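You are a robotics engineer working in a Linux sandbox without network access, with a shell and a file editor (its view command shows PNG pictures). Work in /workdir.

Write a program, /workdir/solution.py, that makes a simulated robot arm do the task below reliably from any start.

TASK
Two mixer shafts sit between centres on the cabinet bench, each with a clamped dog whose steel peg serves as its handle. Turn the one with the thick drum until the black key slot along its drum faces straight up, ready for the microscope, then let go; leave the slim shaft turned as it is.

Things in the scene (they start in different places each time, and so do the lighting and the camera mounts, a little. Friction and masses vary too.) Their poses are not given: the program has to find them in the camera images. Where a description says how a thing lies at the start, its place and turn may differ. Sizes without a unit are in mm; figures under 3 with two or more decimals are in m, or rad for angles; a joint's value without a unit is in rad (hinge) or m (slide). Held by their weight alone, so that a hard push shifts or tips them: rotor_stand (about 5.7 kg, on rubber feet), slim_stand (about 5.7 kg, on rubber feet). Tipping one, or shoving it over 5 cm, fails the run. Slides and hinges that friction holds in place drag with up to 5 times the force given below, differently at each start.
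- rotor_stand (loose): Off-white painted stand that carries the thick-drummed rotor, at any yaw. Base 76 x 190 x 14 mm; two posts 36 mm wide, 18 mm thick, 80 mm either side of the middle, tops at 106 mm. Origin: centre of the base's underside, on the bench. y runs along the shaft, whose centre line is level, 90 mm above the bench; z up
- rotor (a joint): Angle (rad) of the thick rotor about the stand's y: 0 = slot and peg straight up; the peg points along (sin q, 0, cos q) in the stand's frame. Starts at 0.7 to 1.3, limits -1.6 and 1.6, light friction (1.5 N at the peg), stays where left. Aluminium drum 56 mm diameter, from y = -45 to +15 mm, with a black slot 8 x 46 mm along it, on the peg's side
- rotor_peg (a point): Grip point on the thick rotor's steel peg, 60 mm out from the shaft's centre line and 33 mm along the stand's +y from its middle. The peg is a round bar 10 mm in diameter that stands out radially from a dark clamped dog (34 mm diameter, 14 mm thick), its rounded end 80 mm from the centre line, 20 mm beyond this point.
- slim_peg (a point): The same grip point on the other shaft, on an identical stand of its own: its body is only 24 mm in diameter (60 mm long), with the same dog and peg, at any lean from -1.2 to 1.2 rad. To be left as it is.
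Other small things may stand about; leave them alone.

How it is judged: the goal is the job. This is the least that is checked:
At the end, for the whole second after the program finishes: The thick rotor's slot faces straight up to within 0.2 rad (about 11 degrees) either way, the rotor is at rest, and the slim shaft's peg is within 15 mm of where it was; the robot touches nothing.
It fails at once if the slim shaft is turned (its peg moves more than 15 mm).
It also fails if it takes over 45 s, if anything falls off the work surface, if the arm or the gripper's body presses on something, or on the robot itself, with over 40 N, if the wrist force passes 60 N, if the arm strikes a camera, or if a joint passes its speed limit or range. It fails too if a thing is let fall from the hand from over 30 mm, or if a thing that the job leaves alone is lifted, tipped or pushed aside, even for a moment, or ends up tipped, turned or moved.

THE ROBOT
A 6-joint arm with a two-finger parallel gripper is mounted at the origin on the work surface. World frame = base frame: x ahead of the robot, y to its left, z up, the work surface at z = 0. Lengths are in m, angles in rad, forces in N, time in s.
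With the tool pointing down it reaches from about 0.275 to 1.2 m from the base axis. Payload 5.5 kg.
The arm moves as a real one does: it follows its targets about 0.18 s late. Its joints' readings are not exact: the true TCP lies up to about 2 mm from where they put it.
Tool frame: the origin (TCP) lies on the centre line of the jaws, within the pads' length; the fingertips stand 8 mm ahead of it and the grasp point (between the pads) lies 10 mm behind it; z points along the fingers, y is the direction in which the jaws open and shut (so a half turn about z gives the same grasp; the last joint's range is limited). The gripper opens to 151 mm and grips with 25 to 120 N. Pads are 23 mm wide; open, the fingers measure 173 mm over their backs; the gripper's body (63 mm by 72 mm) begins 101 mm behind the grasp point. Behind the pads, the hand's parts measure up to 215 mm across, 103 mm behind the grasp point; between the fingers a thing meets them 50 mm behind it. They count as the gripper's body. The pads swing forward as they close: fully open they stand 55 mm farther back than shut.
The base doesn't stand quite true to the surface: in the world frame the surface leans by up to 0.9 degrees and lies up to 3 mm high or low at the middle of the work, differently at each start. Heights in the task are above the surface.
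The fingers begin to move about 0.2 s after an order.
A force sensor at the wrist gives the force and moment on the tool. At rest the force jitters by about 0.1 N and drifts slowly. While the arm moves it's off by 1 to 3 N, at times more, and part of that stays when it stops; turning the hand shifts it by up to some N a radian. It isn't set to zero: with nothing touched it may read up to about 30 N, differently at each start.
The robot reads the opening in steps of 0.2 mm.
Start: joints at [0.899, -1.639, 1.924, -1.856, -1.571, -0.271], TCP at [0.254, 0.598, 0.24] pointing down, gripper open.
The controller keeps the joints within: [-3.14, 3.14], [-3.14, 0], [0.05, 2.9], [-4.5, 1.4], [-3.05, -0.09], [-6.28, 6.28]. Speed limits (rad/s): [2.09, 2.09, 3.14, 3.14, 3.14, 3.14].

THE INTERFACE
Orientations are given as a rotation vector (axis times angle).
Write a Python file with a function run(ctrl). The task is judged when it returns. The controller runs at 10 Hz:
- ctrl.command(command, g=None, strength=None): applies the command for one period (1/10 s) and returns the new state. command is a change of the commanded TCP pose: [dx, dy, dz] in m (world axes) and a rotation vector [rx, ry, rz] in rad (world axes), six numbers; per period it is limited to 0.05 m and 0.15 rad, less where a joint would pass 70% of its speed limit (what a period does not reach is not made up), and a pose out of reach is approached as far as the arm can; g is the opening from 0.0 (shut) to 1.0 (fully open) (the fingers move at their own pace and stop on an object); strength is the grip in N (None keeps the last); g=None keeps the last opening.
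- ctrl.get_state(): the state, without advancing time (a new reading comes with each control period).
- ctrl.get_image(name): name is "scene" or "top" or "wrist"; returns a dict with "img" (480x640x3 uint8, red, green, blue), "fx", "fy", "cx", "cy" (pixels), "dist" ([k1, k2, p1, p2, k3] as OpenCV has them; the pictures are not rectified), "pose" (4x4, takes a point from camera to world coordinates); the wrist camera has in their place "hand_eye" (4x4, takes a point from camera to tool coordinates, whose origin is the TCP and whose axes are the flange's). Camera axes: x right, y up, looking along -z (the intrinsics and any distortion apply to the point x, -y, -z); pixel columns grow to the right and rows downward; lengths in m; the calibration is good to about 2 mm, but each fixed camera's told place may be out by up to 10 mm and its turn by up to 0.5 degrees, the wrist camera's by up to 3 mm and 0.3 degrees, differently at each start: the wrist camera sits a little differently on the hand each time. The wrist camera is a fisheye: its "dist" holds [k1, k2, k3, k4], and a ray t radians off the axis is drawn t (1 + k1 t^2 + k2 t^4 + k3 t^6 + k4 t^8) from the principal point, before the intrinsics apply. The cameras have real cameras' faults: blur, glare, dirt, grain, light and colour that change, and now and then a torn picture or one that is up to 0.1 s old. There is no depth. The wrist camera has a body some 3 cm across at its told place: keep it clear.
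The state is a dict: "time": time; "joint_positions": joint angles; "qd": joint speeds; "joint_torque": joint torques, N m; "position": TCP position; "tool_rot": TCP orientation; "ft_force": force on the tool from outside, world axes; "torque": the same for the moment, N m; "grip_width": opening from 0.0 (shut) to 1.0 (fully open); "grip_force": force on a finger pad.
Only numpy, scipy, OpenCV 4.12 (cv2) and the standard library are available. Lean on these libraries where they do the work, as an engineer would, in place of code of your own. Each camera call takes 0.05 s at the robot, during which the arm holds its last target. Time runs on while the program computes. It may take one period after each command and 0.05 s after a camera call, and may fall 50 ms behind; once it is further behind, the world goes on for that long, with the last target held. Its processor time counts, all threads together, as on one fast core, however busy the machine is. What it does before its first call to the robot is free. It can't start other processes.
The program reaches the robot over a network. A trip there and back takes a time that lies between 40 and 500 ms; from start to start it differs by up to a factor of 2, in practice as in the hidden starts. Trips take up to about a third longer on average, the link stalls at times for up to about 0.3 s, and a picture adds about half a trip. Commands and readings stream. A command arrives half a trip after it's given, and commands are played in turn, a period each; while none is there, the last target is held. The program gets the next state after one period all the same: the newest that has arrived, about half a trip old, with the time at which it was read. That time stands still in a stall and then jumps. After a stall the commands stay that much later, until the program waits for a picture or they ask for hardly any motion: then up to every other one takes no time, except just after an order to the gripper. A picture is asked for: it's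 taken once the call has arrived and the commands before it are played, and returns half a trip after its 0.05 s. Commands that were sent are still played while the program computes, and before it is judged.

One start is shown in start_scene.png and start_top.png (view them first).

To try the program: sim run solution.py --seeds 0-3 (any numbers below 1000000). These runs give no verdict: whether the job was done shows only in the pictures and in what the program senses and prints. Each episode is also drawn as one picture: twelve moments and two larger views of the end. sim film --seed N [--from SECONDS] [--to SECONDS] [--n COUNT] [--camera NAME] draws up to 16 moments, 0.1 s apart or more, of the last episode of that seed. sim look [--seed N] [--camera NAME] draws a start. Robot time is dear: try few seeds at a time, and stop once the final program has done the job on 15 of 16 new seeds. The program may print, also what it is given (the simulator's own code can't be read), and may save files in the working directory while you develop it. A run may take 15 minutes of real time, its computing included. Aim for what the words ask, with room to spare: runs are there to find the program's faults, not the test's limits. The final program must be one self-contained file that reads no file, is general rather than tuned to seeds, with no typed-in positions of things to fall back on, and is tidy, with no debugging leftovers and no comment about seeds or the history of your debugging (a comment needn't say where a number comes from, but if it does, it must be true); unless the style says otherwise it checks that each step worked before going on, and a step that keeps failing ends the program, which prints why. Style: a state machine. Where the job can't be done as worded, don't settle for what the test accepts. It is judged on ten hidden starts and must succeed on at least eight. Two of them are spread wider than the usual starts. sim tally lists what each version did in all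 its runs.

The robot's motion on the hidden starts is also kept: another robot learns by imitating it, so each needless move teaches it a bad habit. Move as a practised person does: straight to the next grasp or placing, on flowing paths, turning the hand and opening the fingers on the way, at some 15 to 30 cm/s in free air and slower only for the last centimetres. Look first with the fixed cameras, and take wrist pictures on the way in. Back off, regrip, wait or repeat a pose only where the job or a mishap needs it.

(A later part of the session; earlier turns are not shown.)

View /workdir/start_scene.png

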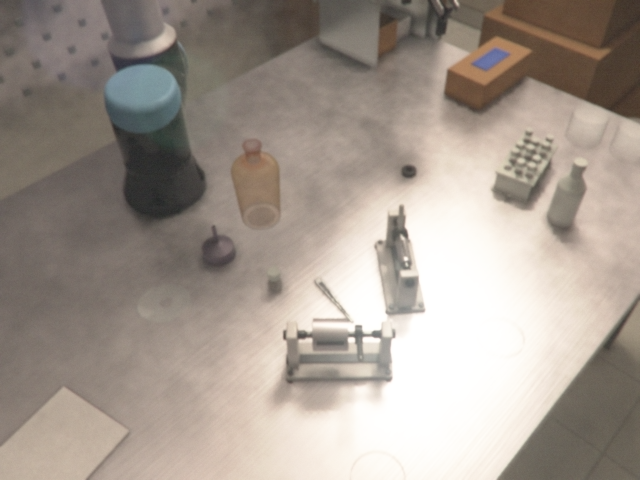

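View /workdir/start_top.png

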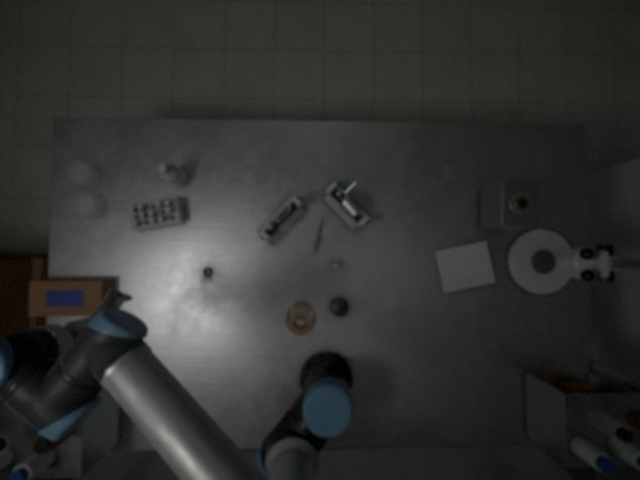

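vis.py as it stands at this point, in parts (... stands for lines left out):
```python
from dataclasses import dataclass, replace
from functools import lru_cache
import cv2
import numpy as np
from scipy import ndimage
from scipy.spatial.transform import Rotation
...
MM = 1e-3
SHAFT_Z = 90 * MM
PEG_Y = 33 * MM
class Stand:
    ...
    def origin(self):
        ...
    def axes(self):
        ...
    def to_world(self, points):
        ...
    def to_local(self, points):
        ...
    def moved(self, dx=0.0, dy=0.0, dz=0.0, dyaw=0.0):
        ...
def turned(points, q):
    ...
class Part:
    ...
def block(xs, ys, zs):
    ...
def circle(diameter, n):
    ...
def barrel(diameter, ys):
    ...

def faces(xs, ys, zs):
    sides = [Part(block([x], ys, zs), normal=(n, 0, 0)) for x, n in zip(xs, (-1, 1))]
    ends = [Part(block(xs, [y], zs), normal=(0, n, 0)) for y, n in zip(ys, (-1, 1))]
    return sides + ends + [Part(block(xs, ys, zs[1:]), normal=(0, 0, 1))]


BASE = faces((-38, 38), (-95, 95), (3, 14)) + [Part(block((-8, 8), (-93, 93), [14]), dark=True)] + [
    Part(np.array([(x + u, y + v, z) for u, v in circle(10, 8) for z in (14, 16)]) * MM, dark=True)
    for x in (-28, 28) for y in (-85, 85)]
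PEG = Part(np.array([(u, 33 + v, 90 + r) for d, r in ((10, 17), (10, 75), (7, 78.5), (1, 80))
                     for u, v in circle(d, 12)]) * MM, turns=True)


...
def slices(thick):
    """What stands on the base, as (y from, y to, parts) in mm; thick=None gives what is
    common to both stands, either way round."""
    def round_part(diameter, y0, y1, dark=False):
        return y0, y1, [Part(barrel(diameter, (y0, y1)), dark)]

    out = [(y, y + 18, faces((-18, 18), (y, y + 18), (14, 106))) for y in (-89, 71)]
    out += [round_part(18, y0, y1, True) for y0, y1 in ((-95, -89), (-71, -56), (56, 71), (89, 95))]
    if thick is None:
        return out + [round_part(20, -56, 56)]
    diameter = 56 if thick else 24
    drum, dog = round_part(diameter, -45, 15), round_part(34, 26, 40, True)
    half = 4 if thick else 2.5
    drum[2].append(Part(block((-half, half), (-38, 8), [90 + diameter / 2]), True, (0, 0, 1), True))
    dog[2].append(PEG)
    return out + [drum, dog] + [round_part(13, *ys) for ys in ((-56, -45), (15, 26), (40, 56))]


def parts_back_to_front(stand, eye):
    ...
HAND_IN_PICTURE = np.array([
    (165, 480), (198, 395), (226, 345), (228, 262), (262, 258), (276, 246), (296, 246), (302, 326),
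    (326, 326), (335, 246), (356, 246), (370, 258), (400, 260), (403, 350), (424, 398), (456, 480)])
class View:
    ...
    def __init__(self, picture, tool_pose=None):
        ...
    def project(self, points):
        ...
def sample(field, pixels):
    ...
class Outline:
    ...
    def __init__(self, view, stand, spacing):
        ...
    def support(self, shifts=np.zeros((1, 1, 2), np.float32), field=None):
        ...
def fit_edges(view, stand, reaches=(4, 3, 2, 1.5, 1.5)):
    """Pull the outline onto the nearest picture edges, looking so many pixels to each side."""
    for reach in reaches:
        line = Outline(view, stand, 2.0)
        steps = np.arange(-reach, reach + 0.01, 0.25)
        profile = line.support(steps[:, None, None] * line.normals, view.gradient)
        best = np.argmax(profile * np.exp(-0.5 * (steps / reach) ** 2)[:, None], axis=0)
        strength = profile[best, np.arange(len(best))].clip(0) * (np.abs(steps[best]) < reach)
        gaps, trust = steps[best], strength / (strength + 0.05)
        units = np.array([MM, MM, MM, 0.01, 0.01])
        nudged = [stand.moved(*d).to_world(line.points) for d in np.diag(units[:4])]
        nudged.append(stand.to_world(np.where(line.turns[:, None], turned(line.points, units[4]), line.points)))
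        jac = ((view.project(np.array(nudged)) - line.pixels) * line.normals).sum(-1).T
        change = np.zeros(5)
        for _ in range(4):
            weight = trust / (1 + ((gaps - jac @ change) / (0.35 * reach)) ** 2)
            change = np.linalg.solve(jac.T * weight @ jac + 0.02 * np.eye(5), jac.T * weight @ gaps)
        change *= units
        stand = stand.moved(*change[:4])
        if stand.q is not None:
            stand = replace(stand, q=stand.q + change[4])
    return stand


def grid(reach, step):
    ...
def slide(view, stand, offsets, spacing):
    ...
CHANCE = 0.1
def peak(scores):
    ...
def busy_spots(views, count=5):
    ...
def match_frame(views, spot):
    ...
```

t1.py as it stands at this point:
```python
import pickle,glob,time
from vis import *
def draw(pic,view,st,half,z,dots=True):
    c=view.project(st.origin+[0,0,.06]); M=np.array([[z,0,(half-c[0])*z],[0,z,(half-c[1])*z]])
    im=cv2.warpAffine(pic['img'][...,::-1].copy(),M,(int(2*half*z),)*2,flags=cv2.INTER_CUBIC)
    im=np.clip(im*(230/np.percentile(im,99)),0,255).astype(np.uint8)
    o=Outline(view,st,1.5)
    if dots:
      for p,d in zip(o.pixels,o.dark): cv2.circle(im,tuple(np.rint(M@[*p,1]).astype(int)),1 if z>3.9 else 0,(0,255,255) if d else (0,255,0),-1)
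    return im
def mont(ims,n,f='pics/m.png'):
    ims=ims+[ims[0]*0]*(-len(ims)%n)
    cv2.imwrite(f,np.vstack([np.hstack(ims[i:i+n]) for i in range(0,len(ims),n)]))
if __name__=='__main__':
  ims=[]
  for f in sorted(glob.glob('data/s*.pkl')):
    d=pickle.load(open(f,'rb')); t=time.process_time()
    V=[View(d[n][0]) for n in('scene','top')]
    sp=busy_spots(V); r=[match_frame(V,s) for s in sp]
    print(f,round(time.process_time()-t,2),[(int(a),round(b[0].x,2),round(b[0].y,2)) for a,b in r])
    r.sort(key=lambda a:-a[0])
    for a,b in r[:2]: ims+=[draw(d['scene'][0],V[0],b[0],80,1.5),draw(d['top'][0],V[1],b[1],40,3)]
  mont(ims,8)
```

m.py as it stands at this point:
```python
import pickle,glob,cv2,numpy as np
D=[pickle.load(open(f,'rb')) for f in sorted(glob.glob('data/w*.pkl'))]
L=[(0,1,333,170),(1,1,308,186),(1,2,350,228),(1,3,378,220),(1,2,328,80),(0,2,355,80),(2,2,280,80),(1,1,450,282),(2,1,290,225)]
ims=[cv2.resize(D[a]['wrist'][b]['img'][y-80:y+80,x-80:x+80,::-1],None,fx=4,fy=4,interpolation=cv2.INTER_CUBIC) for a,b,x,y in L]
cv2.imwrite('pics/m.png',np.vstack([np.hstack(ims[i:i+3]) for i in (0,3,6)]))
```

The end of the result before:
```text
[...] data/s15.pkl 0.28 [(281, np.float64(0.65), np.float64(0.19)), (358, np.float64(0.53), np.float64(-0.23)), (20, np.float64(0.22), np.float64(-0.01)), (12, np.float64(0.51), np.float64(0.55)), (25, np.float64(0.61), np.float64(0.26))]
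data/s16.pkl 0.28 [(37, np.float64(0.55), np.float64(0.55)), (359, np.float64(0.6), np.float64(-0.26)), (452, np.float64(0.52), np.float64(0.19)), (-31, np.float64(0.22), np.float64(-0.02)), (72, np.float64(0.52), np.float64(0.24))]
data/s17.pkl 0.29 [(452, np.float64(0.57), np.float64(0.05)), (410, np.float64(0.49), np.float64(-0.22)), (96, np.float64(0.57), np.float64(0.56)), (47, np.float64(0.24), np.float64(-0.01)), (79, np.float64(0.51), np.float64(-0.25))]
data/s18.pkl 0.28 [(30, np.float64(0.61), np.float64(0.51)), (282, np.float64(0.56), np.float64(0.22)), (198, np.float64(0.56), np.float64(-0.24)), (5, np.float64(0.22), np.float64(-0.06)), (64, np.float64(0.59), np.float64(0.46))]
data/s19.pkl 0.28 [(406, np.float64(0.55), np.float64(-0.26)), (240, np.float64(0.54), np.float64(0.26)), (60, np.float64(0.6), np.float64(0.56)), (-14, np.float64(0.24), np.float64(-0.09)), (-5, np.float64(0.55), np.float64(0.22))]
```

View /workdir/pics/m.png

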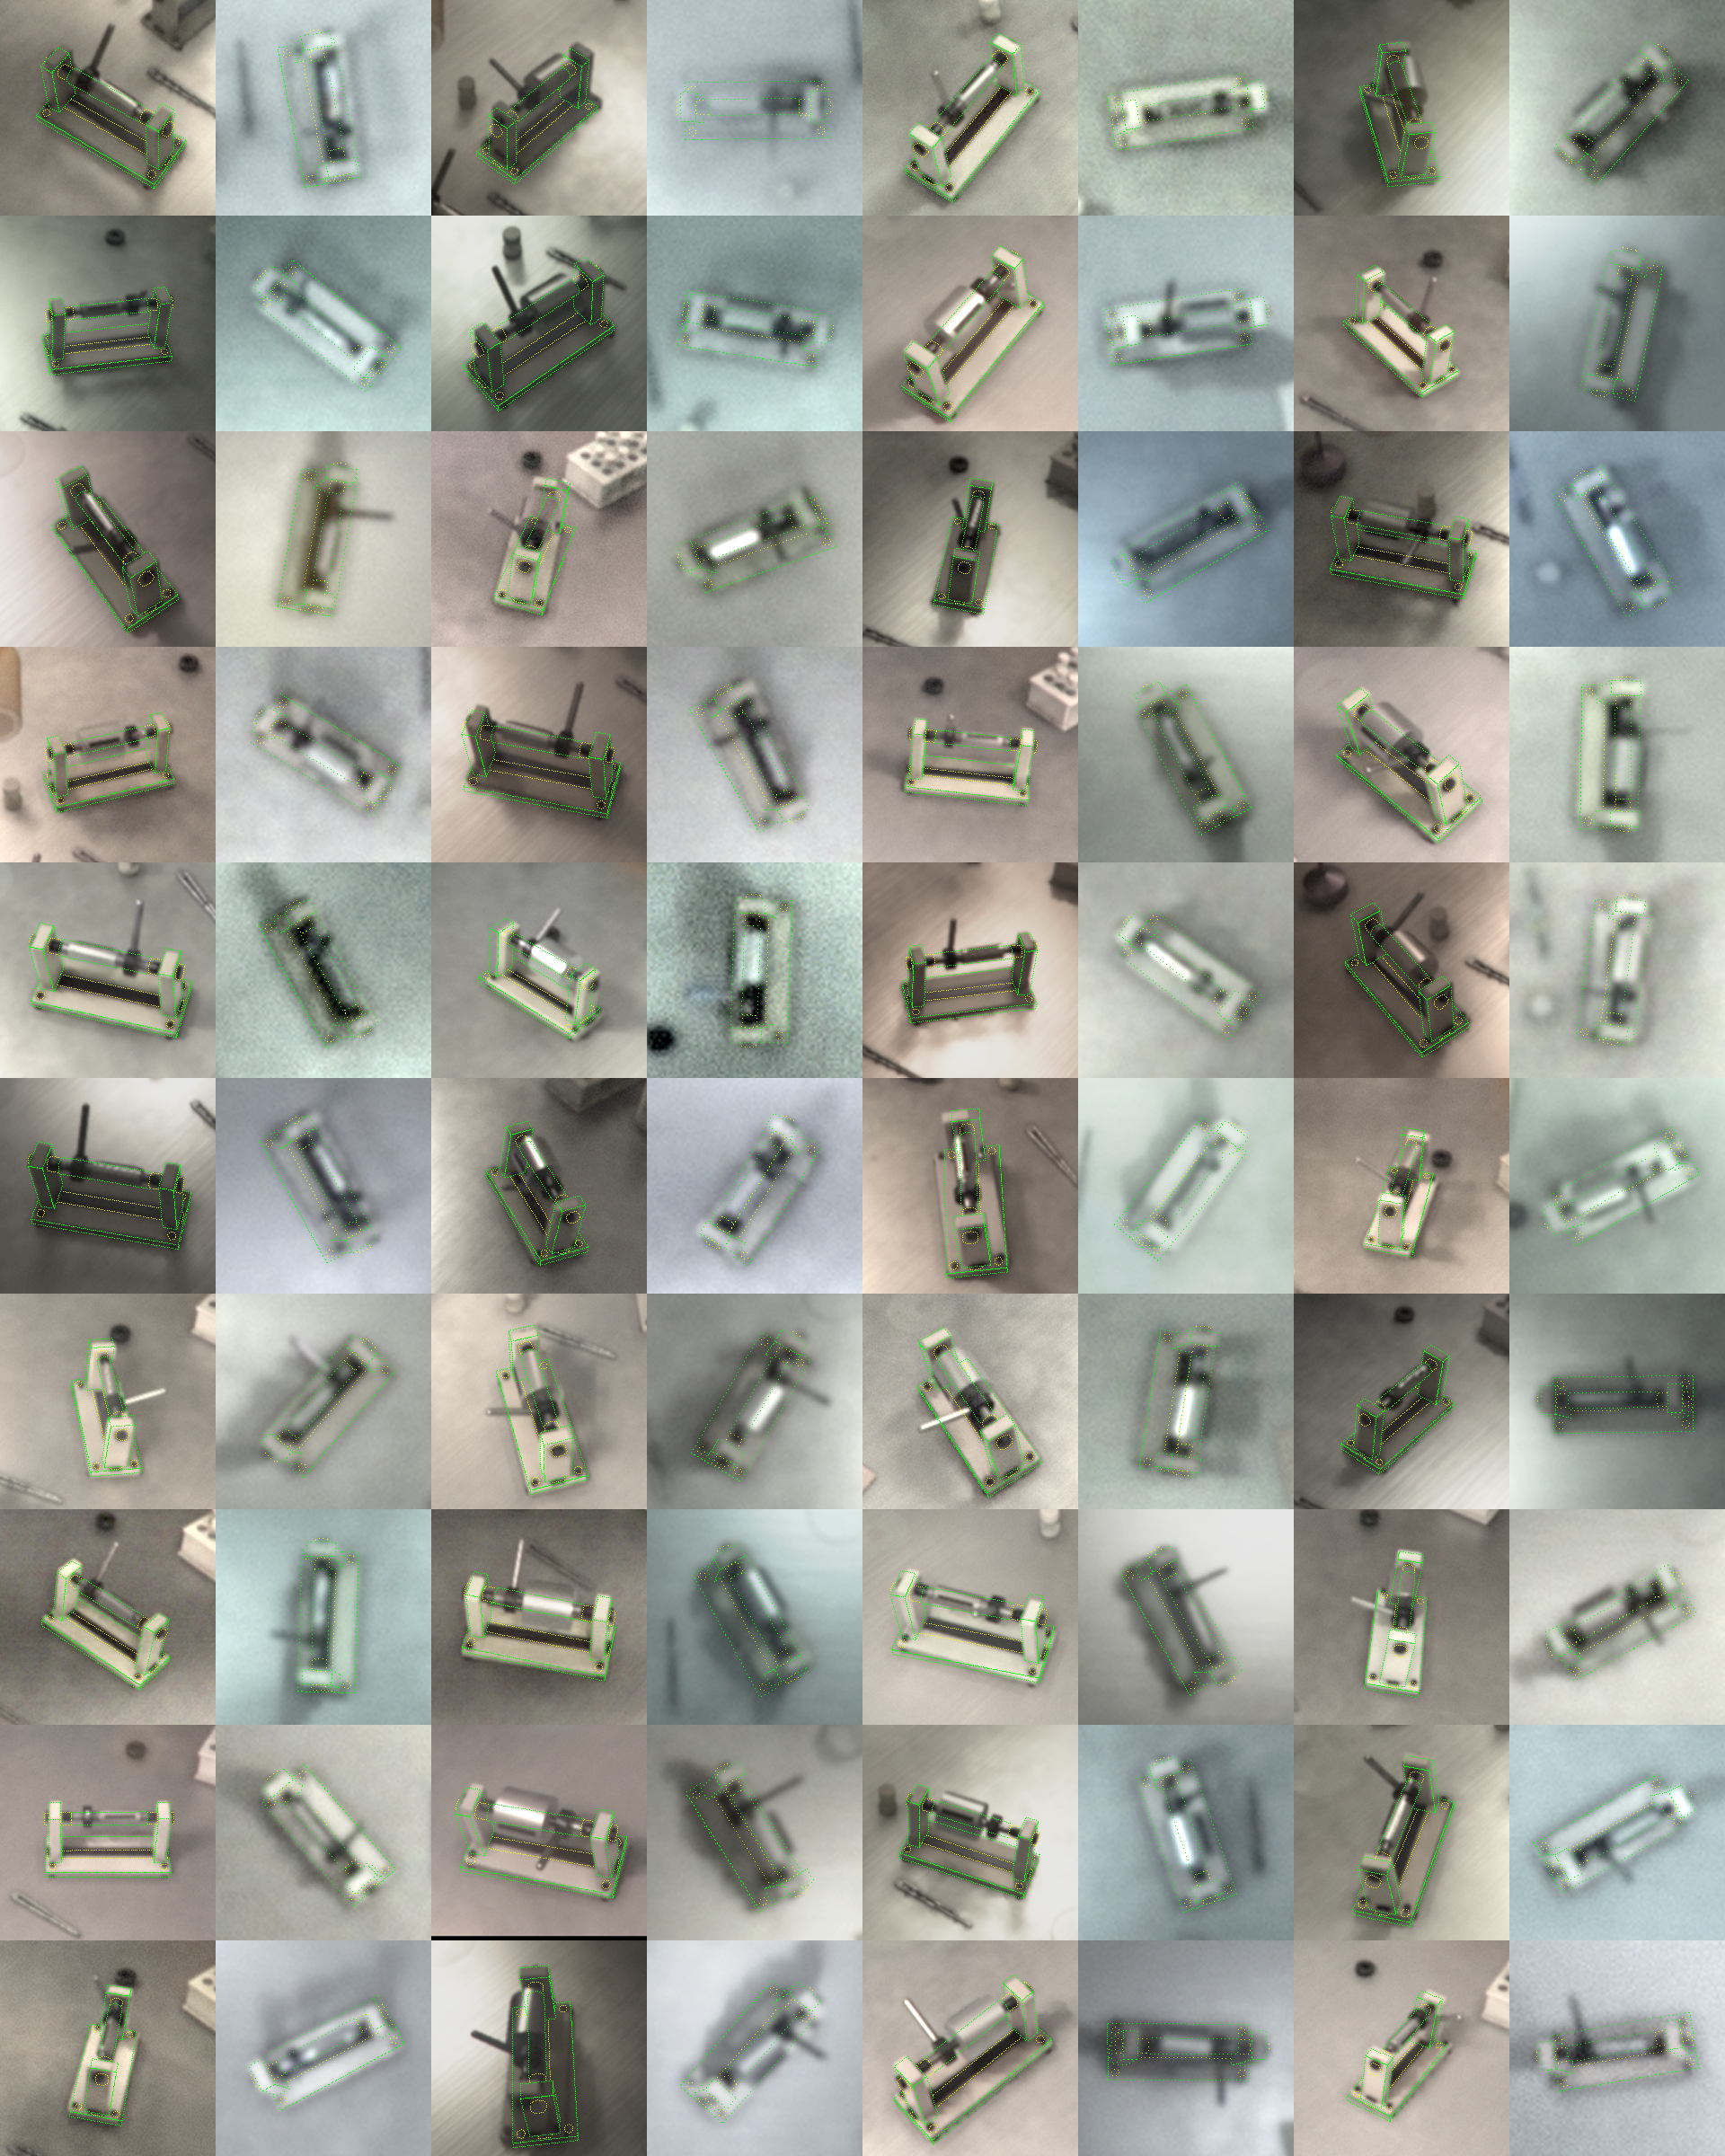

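```bash
cd /workdir; python3 - <<'E'
s=open('vis.py').read()
s=s.replace("jac.T * weight @ jac + 0.02 * np.eye(5)","jac.T * weight @ jac + damping")
s=s.replace('''pixels to each side."""
''','''pixels to each side.
    The fixed cameras are too far off to tell the height, so with them it is held."""
    damping = np.diag([0.02, 0.02, 0.02 if view.fisheye else 1e6, 0.02, 0.05])
''')
s+='''

def peg_support(view, stand, angles):
    """Edge support along both sides of the peg, for each of some rotor angles."""
    ways = np.c_[np.sin(angles), 0 * angles, np.cos(angles)][:, None]
    spine = stand.to_world([0, PEG_Y, SHAFT_Z] + ways * np.linspace(20, 76, 20)[:, None] * MM)
    aside = np.cross(ways @ stand.axes.T, spine - view.eye)
    aside *= 5 * MM / np.linalg.norm(aside, axis=-1, keepdims=True)
    along = view.project(spine[:, -1:]) - view.project(spine[:, :1])
    total = 0
    for edge in (spine + aside, spine - aside):
        g = sample(view.edges, view.project(edge))
        total += np.abs((g * along[..., ::-1] * [1, -1]).sum(-1)) - np.abs((g * along).sum(-1))
        total -= CHANCE * np.linalg.norm(along, axis=-1)
    return total.mean(1)


def evidence(view, stand):
    line = Outline(view, stand, 1.0)
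    return float((line.support() - CHANCE * sample(view.clear, line.pixels[None])).sum())


def match_rotor(views, frames, thick):
    """Best (score, stand) with the given shaft put either way round in a frame already found."""
    angles = np.arange(0.4, 1.61, 0.03) if thick else np.arange(-1.5, 1.51, 0.03)
    options = []
    for flip in (0, np.pi):
        stands = [fit_edges(view, replace(frame, thick=thick, yaw=frame.yaw + flip), (3, 2))
                  for view, frame in zip(views, frames)]
        q = angles[np.argmax(sum(peg_support(view, s, angles) for view, s in zip(views, stands)))]
        stands = [fit_edges(view, replace(s, q=q), (1.5,)) for view, s in zip(views, stands)]
        options.append((sum(map(evidence, views, stands)), stands))
    return options
'''
open('vis.py','w').write(s)
E
cat > t2.py <<'E'
from t1 import *
ims=[]
for f in sorted(glob.glob('data/s*.pkl')):
    d=pickle.load(open(f,'rb')); t=time.process_time()
    V=[View(d[n][0]) for n in('scene','top')]
    sp=busy_spots(V); r=[match_frame(V,s) for s in sp]
    r.sort(key=lambda a:-a[0]); out=[]
    for k,(a,b) in enumerate(r[:3]):
        o=match_rotor(V,b,True)+match_rotor(V,b,False)
        out.append([int(x[0]) for x in o]); b=max(o,key=lambda x:x[0])[1]
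        if k<2: ims+=[draw(d['scene'][0],V[0],b[0],80,1.5),draw(d['top'][0],V[1],b[1],40,3)]
    print(f,round(time.process_time()-t,2),out)
mont(ims,8)
E
python3 t2.py
cat > t3.py <<'E'
from t1 import *
def pose(s):
    T=np.eye(4);T[:3,:3]=Rotation.from_rotvec(s['tool_rot']).as_matrix();T[:3,3]=s['position'];return T
ims=[];fits=[]
for f in sorted(glob.glob('data/w*.pkl')):
    d=pickle.load(open(f,'rb'))
    V=[View(d[n][0]) for n in('scene','top')]
    r=sorted([match_frame(V,s) for s in busy_spots(V)],key=lambda a:-a[0])
    for a,b in r[:2]:
        b=max(match_rotor(V,b,True)+match_rotor(V,b,False),key=lambda x:x[0])[1]
        pr=lambda n,s:print(n,(s.origin*1e3).round(1),round(s.yaw,3),round(s.q,3),s.thick)
        pr('scene',b[0]);pr('top',b[1])
        for w in d['wrist']:
            v=View(w,pose(w['state'])); g=grid(.024,.002)
            s=b[0].moved(*g[peak(slide(v,b[0],g,3))]); s=fit_edges(v,s)
            e=evidence(v,s)
            if e>250: pr('   w %d'%e,s); ims.append((e,draw(w,v,s,80,4))); fits.append((w,pose(w['state']),s))
ims.sort(key=lambda a:-a[0]); mont([i[1] for i in ims[:9]],3,'pics/m2.png'); pickle.dump(fits,open('fits.pkl','wb'))
E
python3 t3.py
```

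View /workdir/pics/m.png

View /workdir/pics/m2.png

```text
data/s00.pkl 0.44 [[378, 307, 454, 365], [153, 200, 177, 245], [80, 70, 85, 106]]
data/s01.pkl 0.39 [[481, 570, 552, 702], [272, 418, 248, 334], [14, -36, 6, -31]]
data/s02.pkl 0.39 [[433, 464, 471, 552], [590, 406, 546, 429], [46, 65, 87, 79]]
data/s03.pkl 0.4 [[757, 519, 639, 567], [395, 452, 465, 553], [21, 50, 18, 42]]
data/s04.pkl 0.4 [[374, 480, 405, 525], [114, 232, 172, 225], [-18, -5, -34, -4]]
data/s05.pkl 0.4 [[342, 408, 401, 504], [385, 522, 409, 491], [89, 55, 97, 69]]
data/s06.pkl 0.39 [[343, 430, 409, 439], [306, 393, 352, 466], [14, -4, 30, 8]]
data/s07.pkl 0.4 [[479, 425, 518, 435], [402, 597, 387, 526], [0, 39, 37, 40]]
data/s08.pkl 0.38 [[496, 537, 508, 669], [339, 257, 375, 269], [111, 115, 178, 192]]
data/s09.pkl 0.38 [[496, 453, 603, 518], [452, 270, 339, 278], [62, 44, 59, 22]]
data/s10.pkl 0.38 [[558, 464, 636, 490], [324, 426, 314, 403], [2, -8, 2, -10]]
data/s11.pkl 0.38 [[257, 310, 312, 407], [212, 362, 174, 256], [34, 8, 11, 22]]
data/s12.pkl 0.39 [[297, 360, 385, 490], [278, 457, 284, 411], [23, 36, 35, 42]]
data/s13.pkl 0.39 [[324, 546, 388, 518], [295, 333, 326, 386], [107, 96, 95, 122]]
data/s14.pkl 0.39 [[507, 446, 593, 507], [619, 450, 658, 504], [32, 14, 40, 15]]
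data/s15.pkl 0.39 [[477, 576, 476, 642], [251, 417, 309, 412], [-1, 3, 29, -11]]
data/s16.pkl 0.4 [[530, 485, 601, 481], [483, 708, 509, 644], [33, 54, 70, 63]]
data/s17.pkl 0.41 [[417, 609, 470, 563], [418, 362, 578, 472], [115, 119, 81, 121]]
data/s18.pkl 0.39 [[402, 400, 508, 453], [87, 186, 146, 190], [28, 49, 52, 71]]
data/s19.pkl 0.4 [[557, 727, 529, 673], [310, 285, 433, 355], [46, 46, 36, 52]]
scene [ 525.8 -227.7   -0. ] 5.176 0.699 False
top [ 521.6 -221.3   -0. ] 5.181 0.687 False
   w 347 [ 523.6 -229.7   -5.6] 5.16 0.642 False
   w 434 [ 525.6 -232.2   -4.3] 5.161 0.662 False
scene [643.1 192.1   0. ] 3.681 1.268 True
top [637.3 196.4  -0. ] 3.659 1.266 True
   w 381 [637.5 194.    0.7] 3.689 1.224 True
   w 472 [636.4 190.4  -1.5] 3.693 1.27 True
   w 467 [640.3 191.4  -2.5] 3.689 1.282 True
scene [578.2 212.8   0. ] 1.54 0.538 False
top [579.9 211.5  -0. ] 1.548 0.548 False
   w 431 [586.9 199.9  -0.8] 1.543 0.61 False
   w 471 [582.4 200.8  -1.3] 1.543 0.586 False
   w 472 [583.  198.7   1.6] 1.548 0.49 False
   w 371 [584.6 201.8  -1.1] 1.547 0.487 False
scene [ 614.5 -106.5    0. ] 2.148 0.865 False
top [ 612.  -100.1    0. ] 2.09 0.863 False
   w 357 [ 621.8 -117.9    1.3] 2.156 0.878 False
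   w 404 [ 621.8 -120.     0.8] 2.154 0.993 False
   w 284 [ 623.8 -117.9    2.5] 2.151 0.878 False
scene [518.2 192.6  -0. ] 2.261 -0.745 False
top [507.4 179.9  -0. ] 2.257 -0.718 False
   w 398 [509.8 184.2   0.9] 2.274 -0.733 False
   w 475 [510.5 182.    2.3] 2.275 -0.73 False
   w 422 [512.7 185.7   1.2] 2.272 -0.74 False
scene [ 595.  -257.2   -0. ] 5.176 1.153 True
top [ 583.  -271.2    0. ] 5.169 1.149 True
   w 307 [ 592.7 -264.4    8.8] 5.186 1.162 True
   w 348 [ 596.2 -266.4    5. ] 5.187 1.135 True
```

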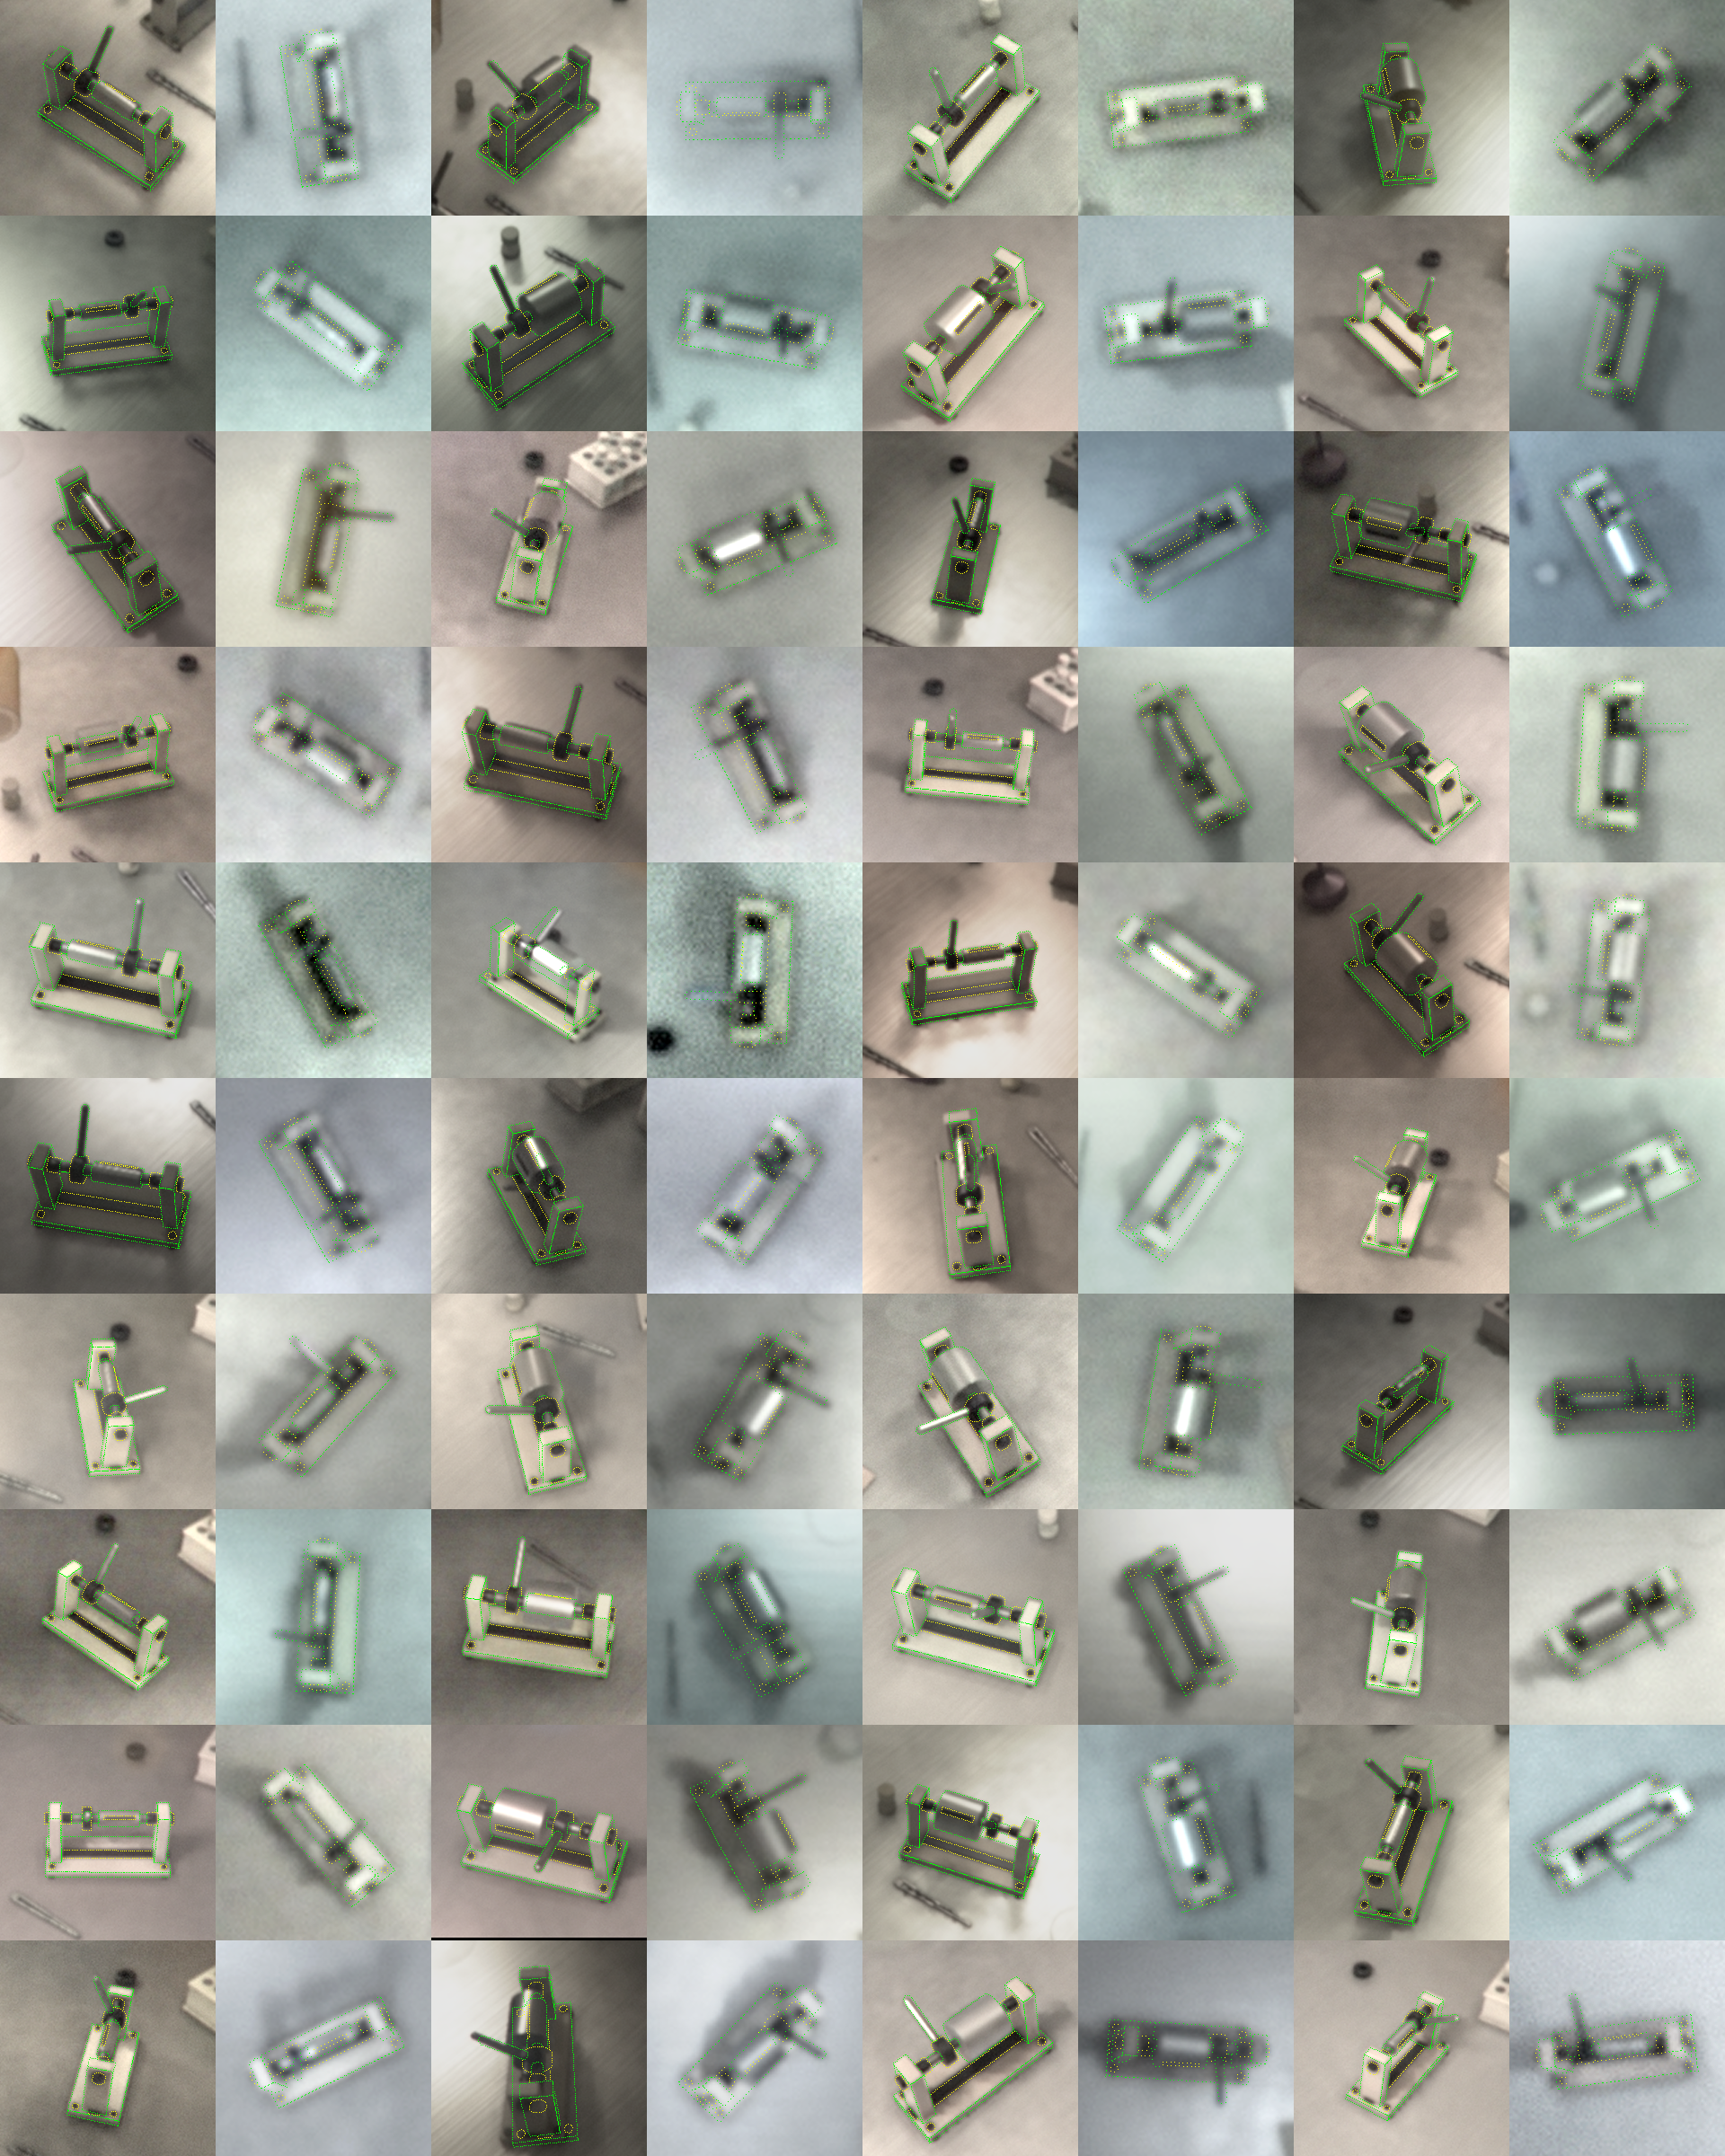

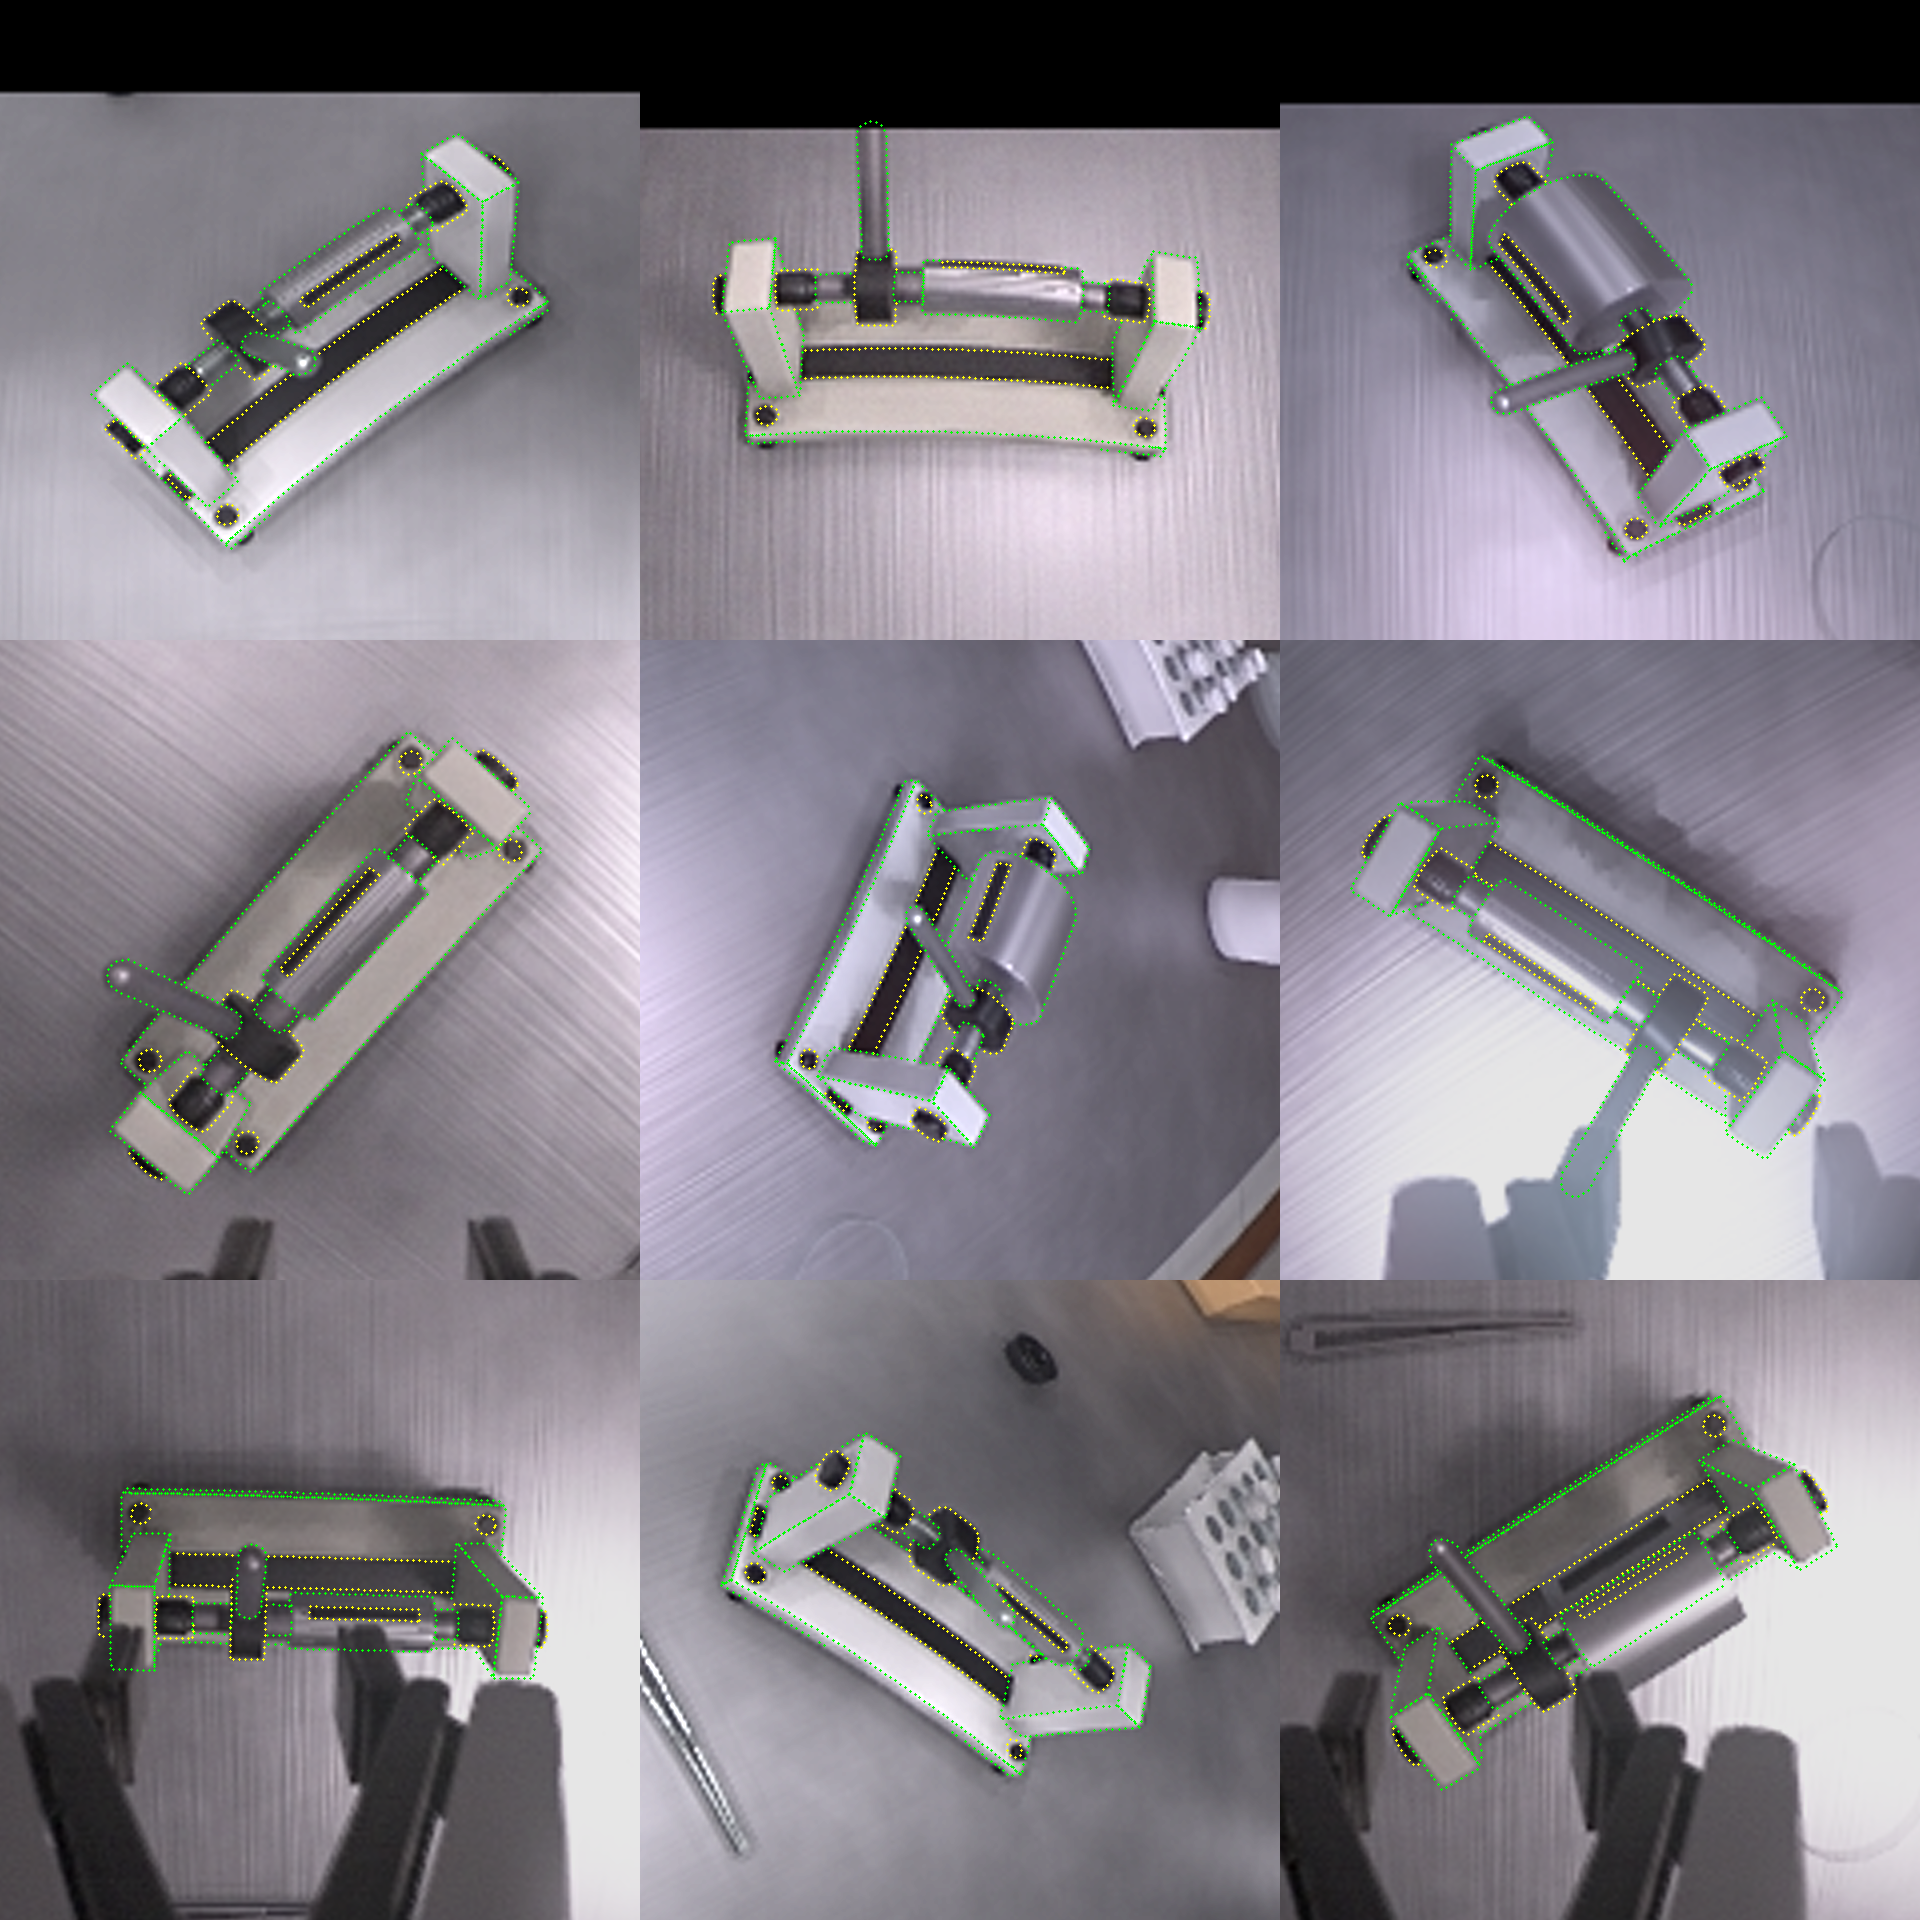

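```bash
cd /workdir; export OMP_NUM_THREADS=1; cat > t4.py <<'E'
import pickle,numpy as np,types,sys
import vis
src=open('vis.py').read()
for a,b in [("(-95, 95), (3, 14)","(-95,95),({bz},14)"),("(-8, 8), (-93, 93), [14]","(-{sw},{sw}),(-{sl},{sl}),[{sz}]"),("circle(10, 8) for z in (14, 16)","circle({bd},8) for z in (14,{bh})"),
 ("(-28, 28) for y in (-85, 85)","(-{bx},{bx}) for y in (-{by},{by})"),
 ("round_part(18, y0, y1, True) for y0, y1 in ((-95, -89), (-71, -56), (56, 71), (89, 95))","round_part(d,y0,y1,True) for d,y0,y1 in (({nd},-{ny},-89),({cd},-71,-{cy}),({cd},{cy},71),({nd},89,{ny}))"),
 ("round_part(13, *ys) for ys in ((-56, -45), (15, 26), (40, 56))","round_part({sd},*ys) for ys in ((-{cy},-45),(15,26),(40,{cy}))"),("else 2.5","else {ss}")]:
    assert a in src; src=src.replace(a,b)
P=dict(bz=3,sw=8,sl=93,sz=14,bd=10,bh=16,bx=28,by=85,nd=18,ny=95,cd=18,cy=56,sd=13,ss=2.5)
F=[(vis.View(w,T),s) for w,T,s in pickle.load(open('fits.pkl','rb'))]
F=[(v,vis.replace(s,thick=True) if abs(s.x-.622)<.005 else s) for v,s in F]
def mod(P):
    m=types.ModuleType('mm'); sys.modules['mm']=m; exec(src.format(**P),m.__dict__); return m
def sc(P):
    m=mod(P); return sum((m.Outline(v,s,.5).support(field=v.gradient).clip(-.3,.3)-.03).sum() for v,s in F)
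for it in range(3):
    m=mod(P); G=[]
    for v,s in F:
        a=s.q+np.arange(-.2,.2,.01); G.append((v,m.fit_edges(v,vis.replace(s,q=a[np.argmax(m.peg_support(v,s,a))]),(2,1.5,1.5))))
    F=G
    for k in P:
        c=[P[k]+d for d in (-2,-1,-.5,0,.5,1,2)]; P[k]=max(c,key=lambda x:sc({**P,k:x}))
    print(P,sc(P))
for v,s in F: print((s.origin*1e3).round(1),round(s.yaw,3),round(s.q,3),s.thick)
E
python3 t4.py
```

```text
{'bz': 4, 'sw': 9, 'sl': 93.5, 'sz': 16, 'bd': 11, 'bh': 18, 'bx': 29, 'by': 86, 'nd': 18.5, 'ny': 95, 'cd': 16, 'cy': 55.5, 'sd': 12, 'ss': 3.0} 3343.542
{'bz': 5, 'sw': 9.5, 'sl': 93.5, 'sz': 16, 'bd': 11, 'bh': 18, 'bx': 29, 'by': 86, 'nd': 18.5, 'ny': 95, 'cd': 15, 'cy': 55.5, 'sd': 12, 'ss': 3.0} 3363.531
{'bz': 4, 'sw': 9.5, 'sl': 93.5, 'sz': 16, 'bd': 11, 'bh': 18, 'bx': 29, 'by': 86, 'nd': 18.0, 'ny': 95, 'cd': 15.5, 'cy': 55.5, 'sd': 12, 'ss': 3.0} 3371.6985
[ 523.4 -229.6   -5.7] 5.157 0.647 False
[ 525.6 -232.3   -4.4] 5.16 0.702 False
[637.5 194.2  -0. ] 3.691 1.225 True
[636.5 190.6  -1.6] 3.693 1.275 True
[640.1 191.3  -2.3] 3.69 1.281 True
[586.8 199.6  -1.5] 1.542 0.616 False
[582.3 200.8  -1.3] 1.543 0.602 False
[583.  198.6   1.2] 1.548 0.507 False
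[584.6 200.9  -0.8] 1.549 0.922 False
[ 621.4 -118.2    1.1] 2.154 1.043 True
[ 6.217e+02 -1.199e+02  5.000e-01] 2.157 1.053 True
[ 623.9 -117.4    0.7] 2.159 1.119 True
[509.7 184.3   1.6] 2.274 -0.746 False
[510.7 181.8   2.7] 2.276 -0.739 False
[513.  184.2   2.3] 2.273 -0.738 False
[ 592.6 -263.4    9.2] 5.184 1.173 True
[ 596.3 -266.7    5.1] 5.184 1.031 True
```

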